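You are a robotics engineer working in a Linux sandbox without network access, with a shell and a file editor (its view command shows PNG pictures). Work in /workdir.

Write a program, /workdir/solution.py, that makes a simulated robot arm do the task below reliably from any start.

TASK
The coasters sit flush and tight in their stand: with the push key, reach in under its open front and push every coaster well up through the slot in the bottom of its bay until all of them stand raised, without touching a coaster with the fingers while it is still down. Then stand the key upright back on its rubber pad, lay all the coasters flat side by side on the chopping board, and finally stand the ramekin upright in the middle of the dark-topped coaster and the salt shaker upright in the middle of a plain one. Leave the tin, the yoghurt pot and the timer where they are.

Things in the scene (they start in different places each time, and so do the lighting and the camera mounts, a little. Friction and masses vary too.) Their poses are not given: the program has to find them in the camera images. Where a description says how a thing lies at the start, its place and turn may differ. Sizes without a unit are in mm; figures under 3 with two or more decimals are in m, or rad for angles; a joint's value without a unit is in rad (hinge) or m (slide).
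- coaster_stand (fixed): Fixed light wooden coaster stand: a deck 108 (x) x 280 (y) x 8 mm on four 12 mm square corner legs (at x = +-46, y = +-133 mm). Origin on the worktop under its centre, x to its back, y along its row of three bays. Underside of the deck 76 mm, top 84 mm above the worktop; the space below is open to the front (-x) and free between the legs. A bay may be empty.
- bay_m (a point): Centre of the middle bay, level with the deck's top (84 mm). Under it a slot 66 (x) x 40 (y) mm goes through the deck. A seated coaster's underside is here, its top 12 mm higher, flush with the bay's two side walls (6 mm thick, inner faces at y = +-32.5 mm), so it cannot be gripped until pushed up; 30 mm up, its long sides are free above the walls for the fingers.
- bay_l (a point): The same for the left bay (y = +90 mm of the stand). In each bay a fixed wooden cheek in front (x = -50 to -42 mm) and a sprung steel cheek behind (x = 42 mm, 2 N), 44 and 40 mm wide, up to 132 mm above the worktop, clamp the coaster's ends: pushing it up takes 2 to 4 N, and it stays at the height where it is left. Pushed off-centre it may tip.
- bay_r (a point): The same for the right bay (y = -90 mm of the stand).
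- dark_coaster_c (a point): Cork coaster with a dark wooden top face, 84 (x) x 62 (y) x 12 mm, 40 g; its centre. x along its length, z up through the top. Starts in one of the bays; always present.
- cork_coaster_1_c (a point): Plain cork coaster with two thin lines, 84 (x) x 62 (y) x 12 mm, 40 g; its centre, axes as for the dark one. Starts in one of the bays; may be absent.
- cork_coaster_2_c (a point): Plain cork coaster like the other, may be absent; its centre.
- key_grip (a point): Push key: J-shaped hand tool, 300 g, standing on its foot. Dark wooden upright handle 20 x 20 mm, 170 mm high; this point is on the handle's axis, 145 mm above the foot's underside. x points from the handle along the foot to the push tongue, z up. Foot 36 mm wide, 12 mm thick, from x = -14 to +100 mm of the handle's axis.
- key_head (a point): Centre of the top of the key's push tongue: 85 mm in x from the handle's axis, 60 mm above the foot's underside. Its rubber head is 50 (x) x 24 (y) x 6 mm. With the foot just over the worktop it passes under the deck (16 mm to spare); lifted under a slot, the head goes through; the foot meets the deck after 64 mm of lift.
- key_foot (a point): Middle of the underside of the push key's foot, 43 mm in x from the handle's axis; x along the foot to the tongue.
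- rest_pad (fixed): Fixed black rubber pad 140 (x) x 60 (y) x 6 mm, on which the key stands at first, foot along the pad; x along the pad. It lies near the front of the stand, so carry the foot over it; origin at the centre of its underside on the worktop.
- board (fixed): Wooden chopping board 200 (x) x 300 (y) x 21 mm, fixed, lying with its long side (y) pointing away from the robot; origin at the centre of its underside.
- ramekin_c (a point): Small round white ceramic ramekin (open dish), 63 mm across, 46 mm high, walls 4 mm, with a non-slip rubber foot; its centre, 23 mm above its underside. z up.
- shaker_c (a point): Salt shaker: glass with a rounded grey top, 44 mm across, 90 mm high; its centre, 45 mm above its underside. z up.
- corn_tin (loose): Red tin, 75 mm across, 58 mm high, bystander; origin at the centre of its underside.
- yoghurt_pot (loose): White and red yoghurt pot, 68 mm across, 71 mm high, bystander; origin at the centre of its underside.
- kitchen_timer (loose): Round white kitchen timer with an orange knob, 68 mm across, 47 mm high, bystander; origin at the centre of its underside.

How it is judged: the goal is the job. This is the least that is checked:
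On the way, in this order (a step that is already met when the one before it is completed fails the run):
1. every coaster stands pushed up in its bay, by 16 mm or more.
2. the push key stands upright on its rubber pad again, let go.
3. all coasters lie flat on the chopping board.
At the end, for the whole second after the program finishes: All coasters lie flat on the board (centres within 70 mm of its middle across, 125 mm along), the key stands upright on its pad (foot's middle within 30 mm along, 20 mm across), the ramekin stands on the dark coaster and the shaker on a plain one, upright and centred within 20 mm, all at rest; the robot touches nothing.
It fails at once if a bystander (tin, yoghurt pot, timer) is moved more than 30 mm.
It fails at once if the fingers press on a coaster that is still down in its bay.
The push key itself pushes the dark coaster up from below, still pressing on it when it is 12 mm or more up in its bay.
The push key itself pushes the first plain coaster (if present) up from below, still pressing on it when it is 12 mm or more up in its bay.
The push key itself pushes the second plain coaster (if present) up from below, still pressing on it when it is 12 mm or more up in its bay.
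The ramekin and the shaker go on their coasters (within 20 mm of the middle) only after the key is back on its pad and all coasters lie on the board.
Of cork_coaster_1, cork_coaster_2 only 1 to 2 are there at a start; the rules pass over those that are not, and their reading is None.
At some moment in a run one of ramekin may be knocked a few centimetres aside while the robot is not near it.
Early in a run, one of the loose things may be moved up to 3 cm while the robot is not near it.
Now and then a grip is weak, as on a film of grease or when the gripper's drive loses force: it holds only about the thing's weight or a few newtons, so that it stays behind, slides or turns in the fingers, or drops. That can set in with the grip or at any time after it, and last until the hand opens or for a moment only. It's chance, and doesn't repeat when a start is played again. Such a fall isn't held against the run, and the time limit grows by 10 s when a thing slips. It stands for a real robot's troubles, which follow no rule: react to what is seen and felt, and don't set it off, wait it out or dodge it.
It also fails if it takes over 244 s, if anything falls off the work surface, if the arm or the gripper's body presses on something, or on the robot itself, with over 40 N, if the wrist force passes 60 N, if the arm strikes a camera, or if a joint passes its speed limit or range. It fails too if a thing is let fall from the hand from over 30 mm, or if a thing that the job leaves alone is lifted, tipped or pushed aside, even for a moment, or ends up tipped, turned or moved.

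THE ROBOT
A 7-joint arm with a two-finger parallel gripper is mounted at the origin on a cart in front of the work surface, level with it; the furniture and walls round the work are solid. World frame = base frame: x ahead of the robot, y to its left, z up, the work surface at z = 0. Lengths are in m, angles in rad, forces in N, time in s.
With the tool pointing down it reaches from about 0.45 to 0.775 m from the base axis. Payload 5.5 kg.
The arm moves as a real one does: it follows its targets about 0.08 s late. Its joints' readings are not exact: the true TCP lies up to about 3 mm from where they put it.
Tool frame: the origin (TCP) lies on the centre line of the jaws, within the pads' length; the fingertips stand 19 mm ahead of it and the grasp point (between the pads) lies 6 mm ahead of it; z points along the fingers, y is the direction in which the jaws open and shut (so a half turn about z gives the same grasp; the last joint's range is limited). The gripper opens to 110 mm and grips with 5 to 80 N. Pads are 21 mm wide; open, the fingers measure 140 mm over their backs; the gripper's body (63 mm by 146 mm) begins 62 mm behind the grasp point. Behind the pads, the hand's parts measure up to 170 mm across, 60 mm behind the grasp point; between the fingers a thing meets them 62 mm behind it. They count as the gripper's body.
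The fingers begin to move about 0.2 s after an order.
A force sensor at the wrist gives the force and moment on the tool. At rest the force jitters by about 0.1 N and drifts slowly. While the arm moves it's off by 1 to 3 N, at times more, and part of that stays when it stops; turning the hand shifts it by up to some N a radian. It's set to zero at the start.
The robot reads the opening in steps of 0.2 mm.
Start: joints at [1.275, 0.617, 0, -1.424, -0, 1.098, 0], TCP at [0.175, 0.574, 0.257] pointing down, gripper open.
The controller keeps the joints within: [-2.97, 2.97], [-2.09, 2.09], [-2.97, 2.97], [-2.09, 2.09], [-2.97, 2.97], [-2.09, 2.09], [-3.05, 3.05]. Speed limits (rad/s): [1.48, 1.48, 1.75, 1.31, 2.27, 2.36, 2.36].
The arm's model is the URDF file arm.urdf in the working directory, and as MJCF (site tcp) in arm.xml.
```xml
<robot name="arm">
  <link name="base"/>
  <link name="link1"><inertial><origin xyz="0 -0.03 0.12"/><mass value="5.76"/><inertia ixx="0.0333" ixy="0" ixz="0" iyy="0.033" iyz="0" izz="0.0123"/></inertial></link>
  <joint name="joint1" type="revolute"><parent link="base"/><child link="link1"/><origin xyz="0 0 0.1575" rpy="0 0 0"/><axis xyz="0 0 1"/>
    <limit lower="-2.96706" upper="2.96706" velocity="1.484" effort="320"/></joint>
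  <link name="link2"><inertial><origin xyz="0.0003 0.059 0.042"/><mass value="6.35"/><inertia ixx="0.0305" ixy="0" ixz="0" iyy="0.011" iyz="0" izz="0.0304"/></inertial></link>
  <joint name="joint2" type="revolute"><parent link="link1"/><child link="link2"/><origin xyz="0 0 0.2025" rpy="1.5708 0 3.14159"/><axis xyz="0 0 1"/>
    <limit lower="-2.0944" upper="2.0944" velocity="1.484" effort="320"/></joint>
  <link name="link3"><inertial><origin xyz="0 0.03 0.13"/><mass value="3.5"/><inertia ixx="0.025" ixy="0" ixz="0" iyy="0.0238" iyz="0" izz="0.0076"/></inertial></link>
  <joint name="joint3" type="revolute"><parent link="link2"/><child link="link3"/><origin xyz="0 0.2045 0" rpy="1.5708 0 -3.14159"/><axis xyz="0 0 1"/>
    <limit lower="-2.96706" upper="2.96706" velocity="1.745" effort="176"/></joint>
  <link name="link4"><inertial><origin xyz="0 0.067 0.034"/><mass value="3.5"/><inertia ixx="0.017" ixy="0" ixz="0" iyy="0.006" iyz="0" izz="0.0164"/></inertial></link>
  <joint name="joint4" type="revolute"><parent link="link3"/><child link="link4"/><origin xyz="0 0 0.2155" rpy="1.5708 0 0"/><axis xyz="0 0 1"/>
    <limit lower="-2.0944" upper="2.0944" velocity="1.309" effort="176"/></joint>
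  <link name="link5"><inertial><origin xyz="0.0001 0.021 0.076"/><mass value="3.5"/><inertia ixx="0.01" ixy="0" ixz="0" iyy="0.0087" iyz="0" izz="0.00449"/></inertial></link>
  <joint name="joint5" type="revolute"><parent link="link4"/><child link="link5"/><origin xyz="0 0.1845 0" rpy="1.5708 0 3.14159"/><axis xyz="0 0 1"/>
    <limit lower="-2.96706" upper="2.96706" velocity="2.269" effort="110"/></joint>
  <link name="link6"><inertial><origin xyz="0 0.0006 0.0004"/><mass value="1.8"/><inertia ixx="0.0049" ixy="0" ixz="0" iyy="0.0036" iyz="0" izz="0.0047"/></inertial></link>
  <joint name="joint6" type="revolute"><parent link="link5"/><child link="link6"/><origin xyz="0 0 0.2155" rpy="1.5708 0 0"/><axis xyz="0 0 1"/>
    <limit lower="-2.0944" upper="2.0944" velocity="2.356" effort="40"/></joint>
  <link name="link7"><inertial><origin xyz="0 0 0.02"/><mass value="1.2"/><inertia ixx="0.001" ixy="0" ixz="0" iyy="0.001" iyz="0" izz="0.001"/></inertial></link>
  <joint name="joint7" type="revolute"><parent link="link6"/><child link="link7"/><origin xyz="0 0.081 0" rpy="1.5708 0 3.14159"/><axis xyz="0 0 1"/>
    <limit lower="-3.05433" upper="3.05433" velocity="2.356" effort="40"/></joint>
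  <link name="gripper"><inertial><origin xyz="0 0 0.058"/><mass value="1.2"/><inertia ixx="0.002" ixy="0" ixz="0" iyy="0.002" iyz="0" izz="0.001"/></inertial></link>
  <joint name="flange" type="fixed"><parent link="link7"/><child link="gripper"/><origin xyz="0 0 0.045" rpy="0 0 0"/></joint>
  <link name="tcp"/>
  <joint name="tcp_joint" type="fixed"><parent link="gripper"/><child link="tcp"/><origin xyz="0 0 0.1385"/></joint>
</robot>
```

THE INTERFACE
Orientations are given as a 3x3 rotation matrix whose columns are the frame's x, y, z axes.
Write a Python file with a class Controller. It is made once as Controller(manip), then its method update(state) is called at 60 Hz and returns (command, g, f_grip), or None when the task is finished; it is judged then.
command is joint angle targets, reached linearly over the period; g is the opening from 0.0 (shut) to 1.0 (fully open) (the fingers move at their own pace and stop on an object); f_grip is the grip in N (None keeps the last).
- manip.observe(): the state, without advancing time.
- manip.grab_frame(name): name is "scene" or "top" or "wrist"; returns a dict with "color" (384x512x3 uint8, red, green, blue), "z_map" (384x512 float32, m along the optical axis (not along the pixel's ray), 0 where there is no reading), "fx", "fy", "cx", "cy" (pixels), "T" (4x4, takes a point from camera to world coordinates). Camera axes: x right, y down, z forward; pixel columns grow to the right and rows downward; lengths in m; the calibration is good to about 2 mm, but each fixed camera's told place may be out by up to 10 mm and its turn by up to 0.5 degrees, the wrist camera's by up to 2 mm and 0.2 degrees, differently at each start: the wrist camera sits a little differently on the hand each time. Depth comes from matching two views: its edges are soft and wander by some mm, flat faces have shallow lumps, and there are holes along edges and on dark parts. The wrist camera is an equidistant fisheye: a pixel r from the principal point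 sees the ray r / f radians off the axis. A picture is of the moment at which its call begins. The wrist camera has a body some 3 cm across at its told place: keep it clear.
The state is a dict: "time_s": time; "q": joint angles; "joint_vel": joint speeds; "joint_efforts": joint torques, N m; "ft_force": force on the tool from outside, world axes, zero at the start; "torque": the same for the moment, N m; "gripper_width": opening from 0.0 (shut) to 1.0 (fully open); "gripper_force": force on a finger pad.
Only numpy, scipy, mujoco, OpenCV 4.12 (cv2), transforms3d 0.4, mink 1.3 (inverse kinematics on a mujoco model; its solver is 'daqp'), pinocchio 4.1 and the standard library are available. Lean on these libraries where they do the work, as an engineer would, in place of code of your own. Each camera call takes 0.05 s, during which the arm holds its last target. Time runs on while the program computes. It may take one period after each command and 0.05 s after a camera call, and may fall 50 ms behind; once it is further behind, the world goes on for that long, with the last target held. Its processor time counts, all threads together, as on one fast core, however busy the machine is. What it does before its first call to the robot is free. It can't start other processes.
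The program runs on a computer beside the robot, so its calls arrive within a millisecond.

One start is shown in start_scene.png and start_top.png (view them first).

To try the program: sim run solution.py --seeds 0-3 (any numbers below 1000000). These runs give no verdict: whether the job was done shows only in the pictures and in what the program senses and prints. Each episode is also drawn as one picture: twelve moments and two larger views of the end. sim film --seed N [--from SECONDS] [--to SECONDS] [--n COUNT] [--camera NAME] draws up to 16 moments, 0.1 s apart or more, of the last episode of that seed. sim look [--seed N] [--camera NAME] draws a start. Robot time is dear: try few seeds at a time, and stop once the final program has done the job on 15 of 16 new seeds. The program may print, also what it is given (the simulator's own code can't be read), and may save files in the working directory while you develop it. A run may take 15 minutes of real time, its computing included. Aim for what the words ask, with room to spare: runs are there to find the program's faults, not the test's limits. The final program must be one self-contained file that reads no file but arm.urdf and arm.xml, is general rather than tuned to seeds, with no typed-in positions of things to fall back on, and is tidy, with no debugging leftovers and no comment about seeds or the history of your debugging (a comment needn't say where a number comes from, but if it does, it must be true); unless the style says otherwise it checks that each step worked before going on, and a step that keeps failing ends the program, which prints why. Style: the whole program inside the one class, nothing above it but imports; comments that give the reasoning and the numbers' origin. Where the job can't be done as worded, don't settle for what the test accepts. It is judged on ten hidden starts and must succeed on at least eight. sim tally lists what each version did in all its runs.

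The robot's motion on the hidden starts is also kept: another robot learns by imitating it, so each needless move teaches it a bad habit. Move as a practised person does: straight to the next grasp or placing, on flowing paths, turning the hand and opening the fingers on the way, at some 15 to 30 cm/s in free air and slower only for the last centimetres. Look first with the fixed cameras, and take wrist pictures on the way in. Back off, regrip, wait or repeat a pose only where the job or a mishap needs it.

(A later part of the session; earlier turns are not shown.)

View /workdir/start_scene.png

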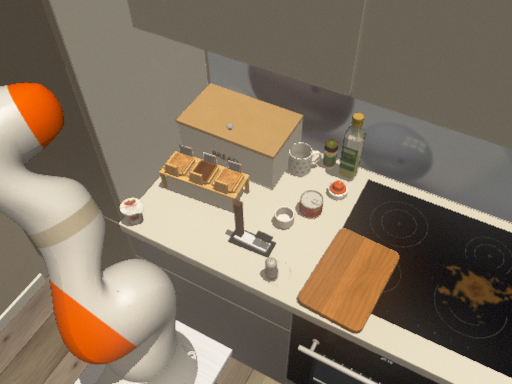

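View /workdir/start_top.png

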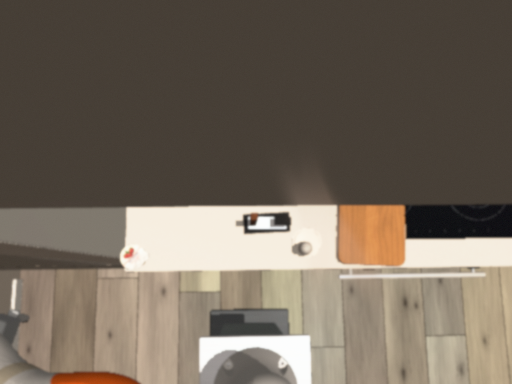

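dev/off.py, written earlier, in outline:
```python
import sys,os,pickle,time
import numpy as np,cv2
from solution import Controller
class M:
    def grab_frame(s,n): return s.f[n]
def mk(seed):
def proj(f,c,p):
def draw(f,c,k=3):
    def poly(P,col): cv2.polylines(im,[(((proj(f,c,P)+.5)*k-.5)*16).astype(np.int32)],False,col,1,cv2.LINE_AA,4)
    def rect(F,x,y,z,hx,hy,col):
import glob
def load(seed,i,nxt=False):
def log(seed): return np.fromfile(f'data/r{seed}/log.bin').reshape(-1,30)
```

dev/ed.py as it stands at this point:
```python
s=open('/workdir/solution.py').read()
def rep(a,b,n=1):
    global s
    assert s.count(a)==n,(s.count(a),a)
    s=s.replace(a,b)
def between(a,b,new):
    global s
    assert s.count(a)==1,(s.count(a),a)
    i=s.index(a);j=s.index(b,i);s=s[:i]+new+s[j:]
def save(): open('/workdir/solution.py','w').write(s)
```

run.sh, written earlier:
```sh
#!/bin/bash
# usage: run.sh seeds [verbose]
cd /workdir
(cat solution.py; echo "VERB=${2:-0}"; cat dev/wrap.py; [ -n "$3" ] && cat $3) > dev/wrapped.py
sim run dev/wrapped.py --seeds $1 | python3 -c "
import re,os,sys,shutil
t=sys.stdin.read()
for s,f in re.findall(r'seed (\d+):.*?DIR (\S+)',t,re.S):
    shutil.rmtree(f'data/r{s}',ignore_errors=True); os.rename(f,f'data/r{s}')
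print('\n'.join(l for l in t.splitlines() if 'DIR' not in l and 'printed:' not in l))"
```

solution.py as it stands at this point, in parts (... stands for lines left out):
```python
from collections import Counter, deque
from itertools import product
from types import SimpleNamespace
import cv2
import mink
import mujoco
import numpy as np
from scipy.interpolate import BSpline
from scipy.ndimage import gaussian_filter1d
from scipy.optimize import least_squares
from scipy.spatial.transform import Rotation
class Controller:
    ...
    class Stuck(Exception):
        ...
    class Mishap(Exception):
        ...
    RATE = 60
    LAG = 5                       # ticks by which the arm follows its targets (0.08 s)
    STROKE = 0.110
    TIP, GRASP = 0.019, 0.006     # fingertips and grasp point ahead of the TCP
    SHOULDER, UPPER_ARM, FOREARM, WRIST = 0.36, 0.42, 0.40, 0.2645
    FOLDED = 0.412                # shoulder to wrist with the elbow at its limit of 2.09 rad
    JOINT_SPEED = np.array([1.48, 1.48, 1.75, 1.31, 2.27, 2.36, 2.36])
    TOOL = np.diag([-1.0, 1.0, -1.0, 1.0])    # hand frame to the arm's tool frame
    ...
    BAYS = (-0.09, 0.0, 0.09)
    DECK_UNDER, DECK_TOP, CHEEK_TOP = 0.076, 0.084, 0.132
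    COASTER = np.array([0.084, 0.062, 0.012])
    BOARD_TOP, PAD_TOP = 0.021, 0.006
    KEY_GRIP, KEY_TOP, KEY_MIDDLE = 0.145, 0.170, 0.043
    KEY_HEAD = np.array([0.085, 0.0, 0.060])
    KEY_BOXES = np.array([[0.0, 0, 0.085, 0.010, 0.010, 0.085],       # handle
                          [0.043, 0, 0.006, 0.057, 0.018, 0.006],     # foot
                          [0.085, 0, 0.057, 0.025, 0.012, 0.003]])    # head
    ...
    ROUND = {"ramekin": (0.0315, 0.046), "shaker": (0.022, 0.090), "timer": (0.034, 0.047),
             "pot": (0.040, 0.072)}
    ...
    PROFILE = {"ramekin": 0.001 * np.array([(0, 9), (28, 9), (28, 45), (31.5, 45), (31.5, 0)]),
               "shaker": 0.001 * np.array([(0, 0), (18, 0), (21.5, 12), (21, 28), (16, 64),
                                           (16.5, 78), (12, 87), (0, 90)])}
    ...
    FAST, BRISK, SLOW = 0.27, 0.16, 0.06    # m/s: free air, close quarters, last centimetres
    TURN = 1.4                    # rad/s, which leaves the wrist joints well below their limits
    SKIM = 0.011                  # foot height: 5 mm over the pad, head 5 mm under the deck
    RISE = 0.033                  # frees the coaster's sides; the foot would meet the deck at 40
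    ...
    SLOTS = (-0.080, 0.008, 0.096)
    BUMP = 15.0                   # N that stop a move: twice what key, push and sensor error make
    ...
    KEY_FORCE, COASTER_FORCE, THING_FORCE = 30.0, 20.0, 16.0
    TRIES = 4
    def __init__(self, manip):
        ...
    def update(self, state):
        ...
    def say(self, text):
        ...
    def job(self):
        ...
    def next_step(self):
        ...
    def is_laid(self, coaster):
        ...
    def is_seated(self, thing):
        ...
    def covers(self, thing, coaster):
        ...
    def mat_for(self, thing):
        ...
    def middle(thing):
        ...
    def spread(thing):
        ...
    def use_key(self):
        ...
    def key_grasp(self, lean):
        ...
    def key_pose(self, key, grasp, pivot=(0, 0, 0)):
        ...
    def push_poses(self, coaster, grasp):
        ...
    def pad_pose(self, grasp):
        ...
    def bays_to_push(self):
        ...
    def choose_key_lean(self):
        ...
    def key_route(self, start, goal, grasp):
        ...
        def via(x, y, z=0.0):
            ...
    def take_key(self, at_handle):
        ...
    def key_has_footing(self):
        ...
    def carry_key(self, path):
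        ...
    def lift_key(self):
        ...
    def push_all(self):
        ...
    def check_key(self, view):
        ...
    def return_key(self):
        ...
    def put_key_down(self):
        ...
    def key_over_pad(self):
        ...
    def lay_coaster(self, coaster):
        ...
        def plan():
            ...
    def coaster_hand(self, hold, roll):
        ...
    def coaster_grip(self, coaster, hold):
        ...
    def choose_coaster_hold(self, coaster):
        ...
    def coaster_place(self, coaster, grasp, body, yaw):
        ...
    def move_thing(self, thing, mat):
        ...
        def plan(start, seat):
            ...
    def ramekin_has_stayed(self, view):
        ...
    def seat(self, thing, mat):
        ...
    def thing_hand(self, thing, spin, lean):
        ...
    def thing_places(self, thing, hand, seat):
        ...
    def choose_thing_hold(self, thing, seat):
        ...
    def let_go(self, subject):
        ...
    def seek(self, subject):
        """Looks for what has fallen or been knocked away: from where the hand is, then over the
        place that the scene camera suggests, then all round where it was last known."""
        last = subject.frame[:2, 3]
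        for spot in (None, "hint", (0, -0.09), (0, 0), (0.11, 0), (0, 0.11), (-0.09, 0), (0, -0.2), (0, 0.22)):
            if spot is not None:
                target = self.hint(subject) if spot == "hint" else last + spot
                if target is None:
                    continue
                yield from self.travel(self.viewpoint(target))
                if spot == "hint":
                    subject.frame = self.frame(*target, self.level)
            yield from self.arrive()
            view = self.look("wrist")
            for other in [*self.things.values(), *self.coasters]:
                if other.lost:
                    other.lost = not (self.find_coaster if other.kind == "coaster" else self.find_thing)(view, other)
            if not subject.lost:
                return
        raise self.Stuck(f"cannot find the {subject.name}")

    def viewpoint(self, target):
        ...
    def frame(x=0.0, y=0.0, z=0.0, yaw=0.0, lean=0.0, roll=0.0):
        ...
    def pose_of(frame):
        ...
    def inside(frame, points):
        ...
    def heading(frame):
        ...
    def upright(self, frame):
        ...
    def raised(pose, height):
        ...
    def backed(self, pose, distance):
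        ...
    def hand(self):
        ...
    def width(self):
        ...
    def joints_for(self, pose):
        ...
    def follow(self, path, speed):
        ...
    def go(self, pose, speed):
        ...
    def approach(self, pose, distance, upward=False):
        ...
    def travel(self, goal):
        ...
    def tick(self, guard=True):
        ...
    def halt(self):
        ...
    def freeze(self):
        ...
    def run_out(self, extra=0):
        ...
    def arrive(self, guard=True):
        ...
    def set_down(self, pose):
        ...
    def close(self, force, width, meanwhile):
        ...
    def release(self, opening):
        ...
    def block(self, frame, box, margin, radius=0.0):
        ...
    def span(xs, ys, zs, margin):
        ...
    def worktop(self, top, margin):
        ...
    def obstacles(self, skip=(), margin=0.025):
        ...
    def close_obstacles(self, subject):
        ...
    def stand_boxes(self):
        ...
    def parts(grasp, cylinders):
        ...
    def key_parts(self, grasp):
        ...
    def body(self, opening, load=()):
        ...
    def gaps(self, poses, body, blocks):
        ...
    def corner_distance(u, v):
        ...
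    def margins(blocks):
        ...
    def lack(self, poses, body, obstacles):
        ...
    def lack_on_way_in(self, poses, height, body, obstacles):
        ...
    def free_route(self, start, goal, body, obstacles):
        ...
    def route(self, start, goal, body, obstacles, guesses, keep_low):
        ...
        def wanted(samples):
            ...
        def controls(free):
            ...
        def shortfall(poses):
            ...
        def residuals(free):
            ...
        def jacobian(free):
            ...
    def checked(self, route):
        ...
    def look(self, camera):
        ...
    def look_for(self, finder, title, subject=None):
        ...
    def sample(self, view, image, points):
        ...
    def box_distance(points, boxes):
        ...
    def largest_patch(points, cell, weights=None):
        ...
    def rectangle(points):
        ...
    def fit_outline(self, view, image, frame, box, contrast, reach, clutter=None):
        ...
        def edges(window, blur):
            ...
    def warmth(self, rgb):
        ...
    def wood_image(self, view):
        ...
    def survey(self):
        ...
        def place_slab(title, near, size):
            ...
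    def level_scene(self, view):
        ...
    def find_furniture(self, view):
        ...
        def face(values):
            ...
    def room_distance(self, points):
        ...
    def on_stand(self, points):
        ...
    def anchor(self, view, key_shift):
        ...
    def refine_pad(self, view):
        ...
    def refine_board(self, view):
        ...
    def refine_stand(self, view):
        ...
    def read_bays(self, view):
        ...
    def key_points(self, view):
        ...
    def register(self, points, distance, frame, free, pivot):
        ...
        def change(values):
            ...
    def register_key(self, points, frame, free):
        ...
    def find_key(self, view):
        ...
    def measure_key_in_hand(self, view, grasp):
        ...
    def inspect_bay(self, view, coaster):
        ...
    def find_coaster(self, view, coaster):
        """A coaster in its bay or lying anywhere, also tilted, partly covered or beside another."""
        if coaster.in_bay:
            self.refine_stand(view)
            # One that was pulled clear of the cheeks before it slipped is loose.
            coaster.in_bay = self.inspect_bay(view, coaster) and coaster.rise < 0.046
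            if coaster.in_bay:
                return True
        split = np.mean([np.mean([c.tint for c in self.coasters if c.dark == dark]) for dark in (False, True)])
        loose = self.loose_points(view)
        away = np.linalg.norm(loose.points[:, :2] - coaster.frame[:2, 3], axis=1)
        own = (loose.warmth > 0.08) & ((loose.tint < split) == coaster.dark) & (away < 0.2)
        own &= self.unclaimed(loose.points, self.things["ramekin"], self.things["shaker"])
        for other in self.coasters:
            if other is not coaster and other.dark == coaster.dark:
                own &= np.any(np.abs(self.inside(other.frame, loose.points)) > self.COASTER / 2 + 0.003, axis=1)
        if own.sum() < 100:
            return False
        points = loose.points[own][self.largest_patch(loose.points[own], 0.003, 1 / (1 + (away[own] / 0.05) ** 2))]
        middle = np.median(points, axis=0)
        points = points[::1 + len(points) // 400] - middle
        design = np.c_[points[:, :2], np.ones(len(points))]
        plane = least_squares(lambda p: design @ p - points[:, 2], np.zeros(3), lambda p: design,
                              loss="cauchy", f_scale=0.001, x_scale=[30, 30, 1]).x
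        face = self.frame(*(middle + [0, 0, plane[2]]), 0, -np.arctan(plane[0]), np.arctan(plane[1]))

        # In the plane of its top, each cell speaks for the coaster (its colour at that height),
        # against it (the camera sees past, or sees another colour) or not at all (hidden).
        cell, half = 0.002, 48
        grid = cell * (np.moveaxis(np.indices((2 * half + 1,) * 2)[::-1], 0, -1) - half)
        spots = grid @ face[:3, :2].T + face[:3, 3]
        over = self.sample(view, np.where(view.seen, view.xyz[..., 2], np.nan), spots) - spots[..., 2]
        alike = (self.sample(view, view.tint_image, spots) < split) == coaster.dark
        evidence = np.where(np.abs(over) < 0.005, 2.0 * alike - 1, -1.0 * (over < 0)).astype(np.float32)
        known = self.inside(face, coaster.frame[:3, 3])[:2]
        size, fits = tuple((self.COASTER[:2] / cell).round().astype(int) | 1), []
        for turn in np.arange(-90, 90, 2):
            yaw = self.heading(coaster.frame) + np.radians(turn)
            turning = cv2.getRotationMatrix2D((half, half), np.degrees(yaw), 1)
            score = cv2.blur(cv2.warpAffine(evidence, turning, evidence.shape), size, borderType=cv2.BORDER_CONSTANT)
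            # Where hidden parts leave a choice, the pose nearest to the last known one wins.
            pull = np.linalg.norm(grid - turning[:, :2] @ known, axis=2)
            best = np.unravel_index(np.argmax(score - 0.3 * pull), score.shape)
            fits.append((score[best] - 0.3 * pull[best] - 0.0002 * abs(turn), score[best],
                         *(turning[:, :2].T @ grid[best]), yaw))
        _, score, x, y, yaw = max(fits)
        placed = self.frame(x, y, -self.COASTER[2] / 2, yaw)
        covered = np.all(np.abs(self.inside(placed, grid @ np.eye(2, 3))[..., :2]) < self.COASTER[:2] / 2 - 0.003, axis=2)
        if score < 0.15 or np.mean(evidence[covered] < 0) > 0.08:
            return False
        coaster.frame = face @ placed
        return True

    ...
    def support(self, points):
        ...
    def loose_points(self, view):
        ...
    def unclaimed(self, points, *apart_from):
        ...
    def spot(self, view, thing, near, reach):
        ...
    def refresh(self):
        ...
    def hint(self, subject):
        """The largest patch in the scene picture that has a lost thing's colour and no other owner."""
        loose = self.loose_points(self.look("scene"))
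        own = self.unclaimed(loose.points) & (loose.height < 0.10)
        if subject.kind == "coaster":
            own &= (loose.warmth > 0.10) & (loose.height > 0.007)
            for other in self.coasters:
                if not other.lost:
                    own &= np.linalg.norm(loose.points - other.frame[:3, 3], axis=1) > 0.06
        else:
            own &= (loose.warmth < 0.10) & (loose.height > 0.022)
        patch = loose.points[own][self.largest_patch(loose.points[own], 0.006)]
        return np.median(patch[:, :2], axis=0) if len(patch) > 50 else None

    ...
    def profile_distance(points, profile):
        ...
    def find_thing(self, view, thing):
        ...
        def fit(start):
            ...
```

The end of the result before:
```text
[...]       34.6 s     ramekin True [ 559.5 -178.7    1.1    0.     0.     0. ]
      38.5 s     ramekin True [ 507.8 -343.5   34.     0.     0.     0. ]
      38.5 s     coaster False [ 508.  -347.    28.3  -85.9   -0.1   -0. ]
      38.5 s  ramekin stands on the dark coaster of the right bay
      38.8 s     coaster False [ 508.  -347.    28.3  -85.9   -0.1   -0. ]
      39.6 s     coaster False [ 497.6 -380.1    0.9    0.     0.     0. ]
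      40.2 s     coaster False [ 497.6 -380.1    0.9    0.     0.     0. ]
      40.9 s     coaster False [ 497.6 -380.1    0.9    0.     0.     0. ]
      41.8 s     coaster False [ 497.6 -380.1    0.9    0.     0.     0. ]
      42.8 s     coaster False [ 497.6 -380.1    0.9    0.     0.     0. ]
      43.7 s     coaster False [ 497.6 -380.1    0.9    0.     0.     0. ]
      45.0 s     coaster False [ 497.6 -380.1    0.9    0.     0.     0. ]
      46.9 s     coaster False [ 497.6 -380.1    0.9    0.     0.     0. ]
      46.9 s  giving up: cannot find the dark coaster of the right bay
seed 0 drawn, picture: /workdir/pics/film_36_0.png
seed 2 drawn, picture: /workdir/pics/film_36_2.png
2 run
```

```bash
cd /workdir/dev; cat >> off.py <<'E'
def traced(fn,name,*a):
    loc={}
    def tr(fr,ev,x):
        if fr.f_code.co_name==name:
            if ev=='return': loc.update(fr.f_locals)
            return tr
    sys.settrace(tr);r=fn(*a);sys.settrace(None);return r,loc
def at(seed,t,name='wrist'):
    ts=[]
    for i in range(len(glob.glob(f'data/r{seed}/f*'))):
        f=pickle.load(open(f'data/r{seed}/f{i:03d}.pkl','rb'));ts.append(abs(f['st']['time_s']-t)+9*(f['name']!=name))
    return int(np.argmin(ts))
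E
cat > t3.py <<'E'
from off import *
ims=[]
for s,t in eval(sys.argv[1]):
    c,f=load(s,at(s,t),True);v=c.look('wrist');co=[k for k in c.coasters if k.dark][0]
    if co.frame[2,3]<.01: co.frame=load(s,at(s,t-5))[0].coasters[c.coasters.index(co)].frame
    r,L=traced(c.find_coaster,'find_coaster',v,co)
    print(s,t,r,[k.tint for k in c.coasters],L['own'].sum(),L.get('score'),np.mean(L['evidence'][L['covered']]<0) if 'covered' in L else None,c.pose_of(L['face']) if 'face' in L else 0)
    e=cv2.cvtColor(((L.get('evidence',np.zeros((97,97)))+1)*127).astype(np.uint8),8)
    if 'covered' in L: e[L['covered'],0]=255;e[L['covered'],2]//=2
    ims.append(np.hstack([draw(f,c,1),cv2.applyColorMap(np.clip((v.tint_image-.4)*400,0,255).astype(np.uint8),cv2.COLORMAP_TURBO),cv2.resize(e,(384,384),interpolation=0)]))
cv2.imwrite('pics/a.png',np.vstack(ims))
E
python3 t3.py "[(0,43.3),(0,43.6),(2,38.5),(2,40.2),(2,41.8)]"
```

View /workdir/pics/a.png

```text
0 43.3 False [np.float32(0.7467533), np.float32(0.627907), np.float32(0.7431694)] 546 0.10062403 0.03110704483074108 [ 0.5207 -0.3772  0.0349  0.     -0.0012  0.0069]
0 43.6 False [np.float32(0.7467533), np.float32(0.627907), np.float32(0.7431694)] 455 0.09018587 0.03385178408051235 [ 0.5209 -0.3774  0.0349  0.     -0.003   0.0076]
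2 38.5 False [np.float32(0.59574467), np.float32(0.7152778), np.float32(0.7134503)] 622 0.12518315 0.020128087831655993 [ 0.5108 -0.3774  0.0344  0.     -0.0029  0.0009]
2 40.2 False [np.float32(0.59574467), np.float32(0.7152778), np.float32(0.7134503)] 206 0.07136379 0.043000914913083256 [ 0.5087 -0.3769  0.0346  0.      0.0068  0.0039]
2 41.8 False [np.float32(0.59574467), np.float32(0.7152778), np.float32(0.7134503)] 327 0.070232645 0.06129917657822507 [ 0.5184 -0.379   0.0349  0.      0.0035 -0.0015]
```

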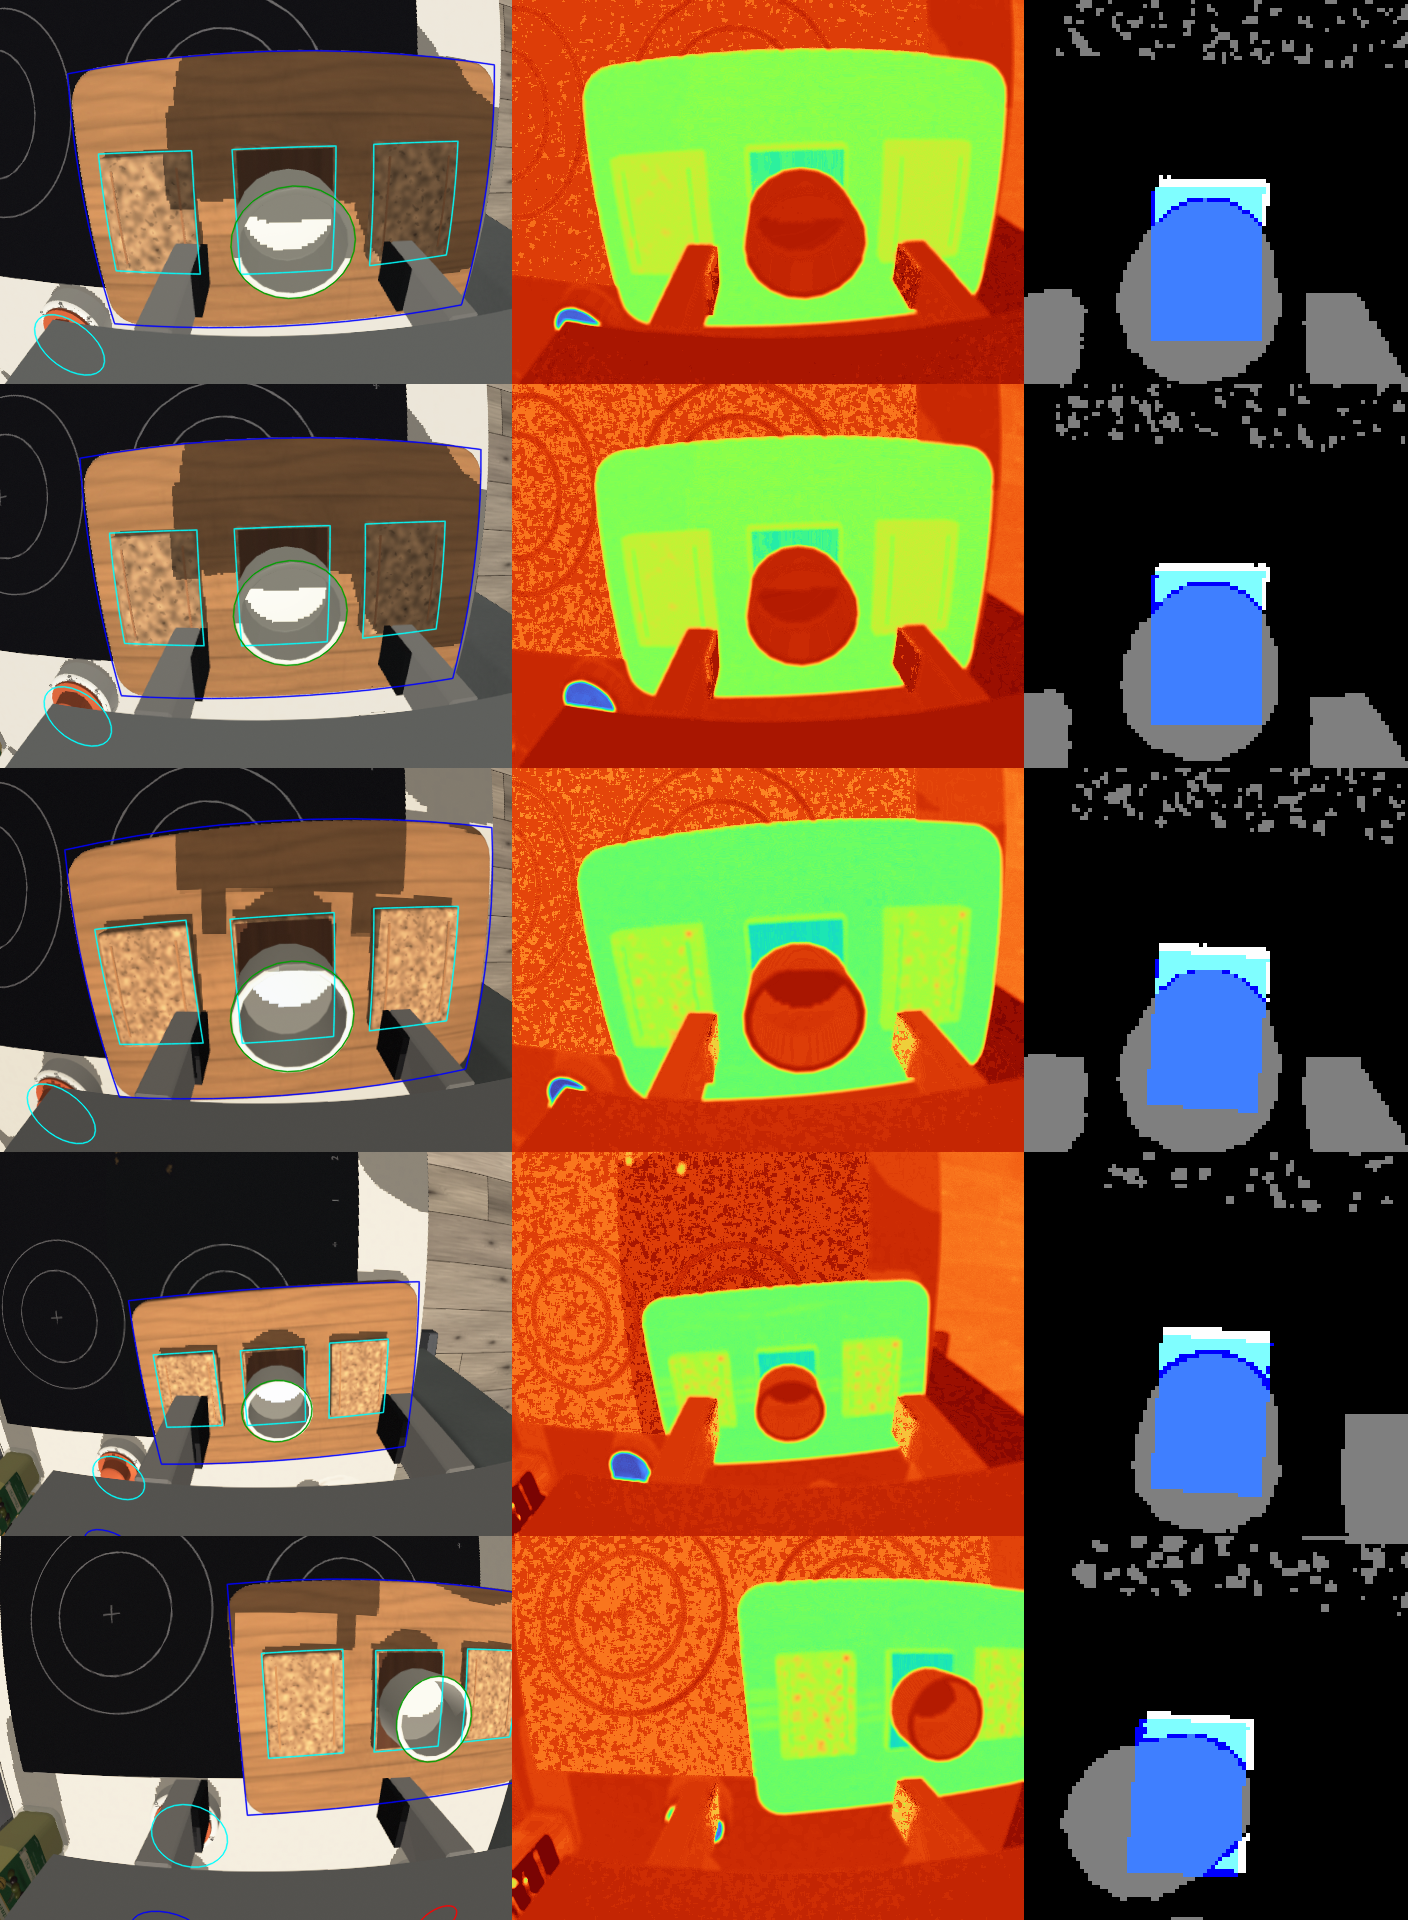

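```bash
cd /workdir/dev; python3 - <<'E'
from ed import *
between("        if own.sum() < 100:","        face = self.frame(*(middle",'''        if own.sum() < 60:
            return False
        points = loose.points[own]
        middle = np.median(points[self.largest_patch(points, 0.003, 1 / (1 + (away[own] / 0.05) ** 2))], axis=0)
        points = points[np.linalg.norm(points - middle, axis=1) < 0.09]
        points = points[::1 + len(points) // 400] - middle
        # The last two rows keep a face of which only a sliver shows from tipping over.
        design = np.vstack([np.c_[points[:, :2], np.ones(len(points))], 0.02 * np.eye(2, 3)])
        plane = least_squares(lambda p: design @ p - np.r_[points[:, 2], 0, 0], np.zeros(3), lambda p: design,
                              loss="cauchy", f_scale=0.001, x_scale=[30, 30, 1]).x
''')
rep("np.where(np.abs(over) < 0.005, 2.0 * alike - 1, -1.0 * (over < 0))","np.where(np.abs(over) < 0.005, np.where(alike, 1, -0.3), -1.0 * (over < 0))")
rep("if score < 0.15 or np.mean(evidence[covered] < 0) > 0.08:","# The ramekin hides about nine tenths of its coaster.\n        if score < 0.04 or np.mean(evidence[covered] == -1) > 0.04:")
rep("score - 0.3 * pull)","score - 0.2 * pull)");rep("score[best] - 0.3 * pull[best] - 0.0002 * abs(turn)","score[best] - 0.2 * pull[best] - 0.0001 * abs(turn)")
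rep('''        last = subject.frame[:2, 3]
''','''        last = subject.frame[:2, 3].copy()
''')
rep('''                if spot == "hint":
                    subject.frame = self.frame(*target, self.level)
''','''                subject.frame = self.frame(*target, subject.frame[2, 3], self.heading(subject.frame))
''')
rep('''        """The largest patch in the scene picture that has a lost thing's colour and no other owner."""
''','''        """The largest patch in the scene picture that has a lost thing's colour and no other
        owner. The dark coaster, once it has carried the ramekin, is where that is."""
        ramekin = self.things["ramekin"]
        if subject.kind == "coaster" and subject.dark and np.linalg.norm(ramekin.frame[:2, 3] - ramekin.home) > 0.1:
            return ramekin.frame[:2, 3]
''')
rep("if len(patch) > 50 else None","if len(patch) > (180 if subject.kind == \"coaster\" else 50) else None")
save()
E
python3 t3.py "[(0,43.3),(0,43.6),(2,38.5),(2,40.2),(2,41.8)]"; ./run.sh 0,2 1 | grep -v -e inhand -e ' stand \['
```

```text
0 43.3 True [np.float32(0.7467533), np.float32(0.627907), np.float32(0.7431694)] 546 0.12902911 0.024702653247941447 [ 0.5207 -0.3772  0.0349  0.     -0.0012  0.0065]
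0 43.6 True [np.float32(0.7467533), np.float32(0.627907), np.float32(0.7431694)] 455 0.120131254 0.025688073394495414 [ 0.5209 -0.3774  0.0349  0.     -0.003   0.0071]
2 38.5 True [np.float32(0.59574467), np.float32(0.7152778), np.float32(0.7134503)] 622 0.1524959 0.020128087831655993 [ 0.5108 -0.3774  0.0344  0.     -0.0029  0.0009]
2 40.2 True [np.float32(0.59574467), np.float32(0.7152778), np.float32(0.7134503)] 206 0.12242753 0.04391582799634035 [ 0.5087 -0.3769  0.0346  0.      0.0067  0.0036]
2 41.8 True [np.float32(0.59574467), np.float32(0.7152778), np.float32(0.7134503)] 327 0.11347803 0.05032021957913998 [ 0.5184 -0.379   0.0349  0.      0.0033  0.0002]
seed 0: ran (73.41 s, 0.88 s of it while the program computed)
  peaks (forces smoothed over 0.04 s; joint_speed as a share of its limit): {'wrist_N': 23.49, 'joint_speed': 0.85}
       3.6 s     key True [484.7  -5.1   7.7 -94.4   0.1  -0.5] pad [472.1 -49.9   0.  -94.6]
       8.4 s  plain coaster of the right bay is up by 31 mm
      10.7 s  dark coaster of the middle bay is up by 32 mm
      12.9 s  plain coaster of the left bay is up by 31 mm
      17.1 s     key True [483.   -3.1   7.5 -93.9  -0.    0.1] pad [480.  -46.    1.6 -93.6]
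      17.1 s  key is back on its pad
      18.5 s     coaster True [507.8 112.5 123.3  -4.8   0.2   0.1]
      23.4 s     coaster True [ 430.5 -349.7   28.3  -87.5    0.1    0.2]
      23.4 s  plain coaster of the right bay lies on the board
      25.9 s     coaster True [516.5 202.  124.   -4.8   0.2   0.1]
      30.9 s     coaster True [ 518.  -346.4   28.9  -87.5    0.     0.2]
      30.9 s  dark coaster of the middle bay lies on the board
      33.5 s     coaster True [525.2 290.4 123.1  -4.9   0.2   3. ]
      38.8 s     coaster True [ 605.7 -342.2   28.7  -89.5    0.1    0.1]
      38.8 s  plain coaster of the left bay lies on the board
      39.7 s     ramekin True [ 538.2 -178.5    1.5    0.     0.     0. ]
      43.6 s     ramekin True [ 517.4 -346.3   34.7    0.     0.     0. ]
      43.6 s     coaster True [ 517.7 -342.2   28.9  -89.5   -0.1    0.2]
      43.6 s  ramekin stands on the dark coaster of the middle bay
      44.6 s     shaker True [ 398.7 -161.6    0.6    0.     0.     0. ]
      47.3 s     ramekin False [ 517.4 -346.3   34.7    0.     0.     0. ]
      47.3 s  the ramekin is not where it was left
      47.3 s     coaster True [ 428.9 -350.    27.9  -87.5    0.2    0.1]
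      47.3 s     coaster False [ 517.7 -342.2   28.9  -89.5   -0.1    0.2]
      47.3 s     coaster True [ 603.3 -340.    28.3  -87.5    0.1    0. ]
      49.8 s     shaker True [ 416.1 -162.     0.9    0.     0.     0. ]
      49.8 s  shaker stands aside
      50.1 s     ramekin False [ 517.4 -346.3   34.7    0.     0.     0. ]
      50.1 s     coaster False [ 517.7 -342.2   28.9  -89.5   -0.1    0.2]
      51.7 s     ramekin True [ 549.8 -458.8   30.7   -0.1    0.5   17.2]
      51.7 s     coaster True [ 547.6 -455.9   25.9  -89.4   17.    -0.4]
      52.3 s     ramekin True [ 550.3 -459.2   30.7   -0.1    0.6   17.2]
      56.7 s     ramekin True [ 538.4 -174.     1.2    0.     0.     0. ]
      56.7 s  ramekin stands aside
      58.0 s     coaster True [ 550.1 -453.6   26.9  -89.4   17.1   -0.1]
      61.5 s     coaster True [ 517.9 -345.7   29.   -85.5    0.1    0.2]
      61.5 s  dark coaster of the middle bay lies on the board
      62.3 s     ramekin True [ 537.9 -173.8    1.5    0.     0.     0. ]
      66.2 s     ramekin True [ 519.3 -348.5   34.7    0.     0.     0. ]
      66.2 s     coaster True [ 517.2 -341.7   28.9  -85.5   -0.1    0.2]
      66.2 s  ramekin stands on the dark coaster of the middle bay
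      67.2 s     shaker True [ 416.1 -161.7    0.8    0.     0.     0. ]
      69.9 s     ramekin True [ 516.5 -344.3   34.3    0.     0.     0. ]
      71.9 s     shaker True [ 428.7 -349.9   34.1    0.     0.     0. ]
      71.9 s     ramekin True [ 512.7 -345.8   34.6    0.     0.     0. ]
      71.9 s     coaster True [ 429.3 -348.8   28.3  -89.5    0.3   -0.1]
      71.9 s  shaker stands on the plain coaster of the right bay
      72.1 s  done
seed 2: ran (68.93 s, 0.26 s of it while the program computed)
  peaks (forces smoothed over 0.04 s; joint_speed as a share of its limit): {'wrist_N': 21.64, 'joint_speed': 0.81}
       2.5 s     key True [433.1 149.    6.3 -80.6  -0.1  -0.5] pad [414.5 112.6   0.  -86.7]
       6.3 s  plain coaster of the left bay is up by 31 mm
       8.6 s  plain coaster of the middle bay is up by 31 mm
      10.8 s  dark coaster of the right bay is up by 32 mm
      13.7 s     key True [427.9 147.7   6.5 -85.9   0.   -0.2] pad [431.6 104.6   0.1 -85.8]
      13.7 s  key is back on its pad
      15.0 s     coaster True [542.6  48.7 123.7   1.6   0.2  -0.1]
      19.5 s     coaster True [ 508.1 -347.    28.3  -85.9   -0.    -0.1]
      19.5 s  dark coaster of the right bay lies on the board
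      21.5 s     coaster True [540.7 137.5 122.8   1.4   0.2  -0.2]
      26.4 s     coaster True [ 420.9 -354.4   27.7  -85.9    0.1   -0.2]
      26.4 s  plain coaster of the middle bay lies on the board
      28.8 s     coaster True [539.9 227.7 122.7   1.4   0.2  -0.1]
      33.9 s     coaster True [ 594.8 -340.6   28.   -85.9    0.     0. ]
      33.9 s  plain coaster of the left bay lies on the board
      34.7 s     ramekin True [ 559.5 -178.6    1.     0.     0.     0. ]
      38.7 s     ramekin True [ 507.9 -343.5   34.     0.     0.     0. ]
      38.7 s     coaster True [ 507.4 -343.4   28.5  -85.9    0.3   -0. ]
      38.7 s  ramekin stands on the dark coaster of the right bay
      39.6 s     shaker True [ 461.7 -137.9    0.3    0.     0.     0. ]
      42.4 s     ramekin True [ 565.3 -386.5   33.5    0.     0.     0. ]
      42.4 s  the ramekin is not where it was left
      42.4 s     coaster True [ 566.7 -390.    28.   -81.9    0.1   -0. ]
      42.4 s     coaster True [ 419.5 -354.6   27.6  -85.9    0.    -0.2]
      42.4 s     coaster True [ 618.4 -345.5   27.2  -77.9   -0.1   -0.1]
      45.0 s     shaker True [ 454.6 -141.6    0.3    0.     0.     0. ]
      45.0 s  shaker stands aside
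      46.2 s     ramekin True [ 568.  -386.5   34.     0.     0.     0. ]
      50.3 s     ramekin True [ 563.1 -173.9    1.     0.     0.     0. ]
      50.3 s  ramekin stands aside
      51.4 s     coaster True [ 620.9 -348.6   28.   -77.9   -0.1    0. ]
      54.9 s     coaster True [ 513.5 -306.9   27.8  -83.9   -0.1   -0.3]
      54.9 s  plain coaster of the left bay lies on the board
      55.6 s     ramekin True [ 562.1 -175.6    0.9    0.     0.     0. ]
      59.7 s     ramekin True [ 570.  -387.7   34.3    0.     0.     0. ]
      59.7 s     coaster False [ 566.7 -390.    28.   -81.9    0.1   -0. ]
      59.7 s  ramekin stands on the dark coaster of the right bay
      59.9 s     coaster False [ 566.7 -390.    28.   -81.9    0.1   -0. ]
      60.5 s     coaster False [ 570.  -387.7   28.   -81.9    0.     0. ]
      61.3 s     coaster True [ 561.7 -388.8   28.6  -79.9    0.2    0.3]
      62.8 s     shaker True [ 453.6 -143.5    0.2    0.     0.     0. ]
      65.4 s     ramekin True [ 568.1 -389.3   34.1    0.     0.     0. ]
      67.4 s     shaker True [ 513.9 -307.3   33.6    0.     0.     0. ]
      67.4 s     ramekin True [ 567.2 -389.1   34.2    0.     0.     0. ]
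      67.4 s     coaster True [ 513.4 -306.7   27.8  -85.9   -0.1   -0.3]
      67.4 s  shaker stands on the plain coaster of the left bay
      67.6 s  done
seed 0 drawn, picture: /workdir/pics/film_38_0.png
seed 2 drawn, picture: /workdir/pics/film_38_2.png
2 run
```

View /workdir/pics/film_38_0.png

View /workdir/pics/film_38_2.png

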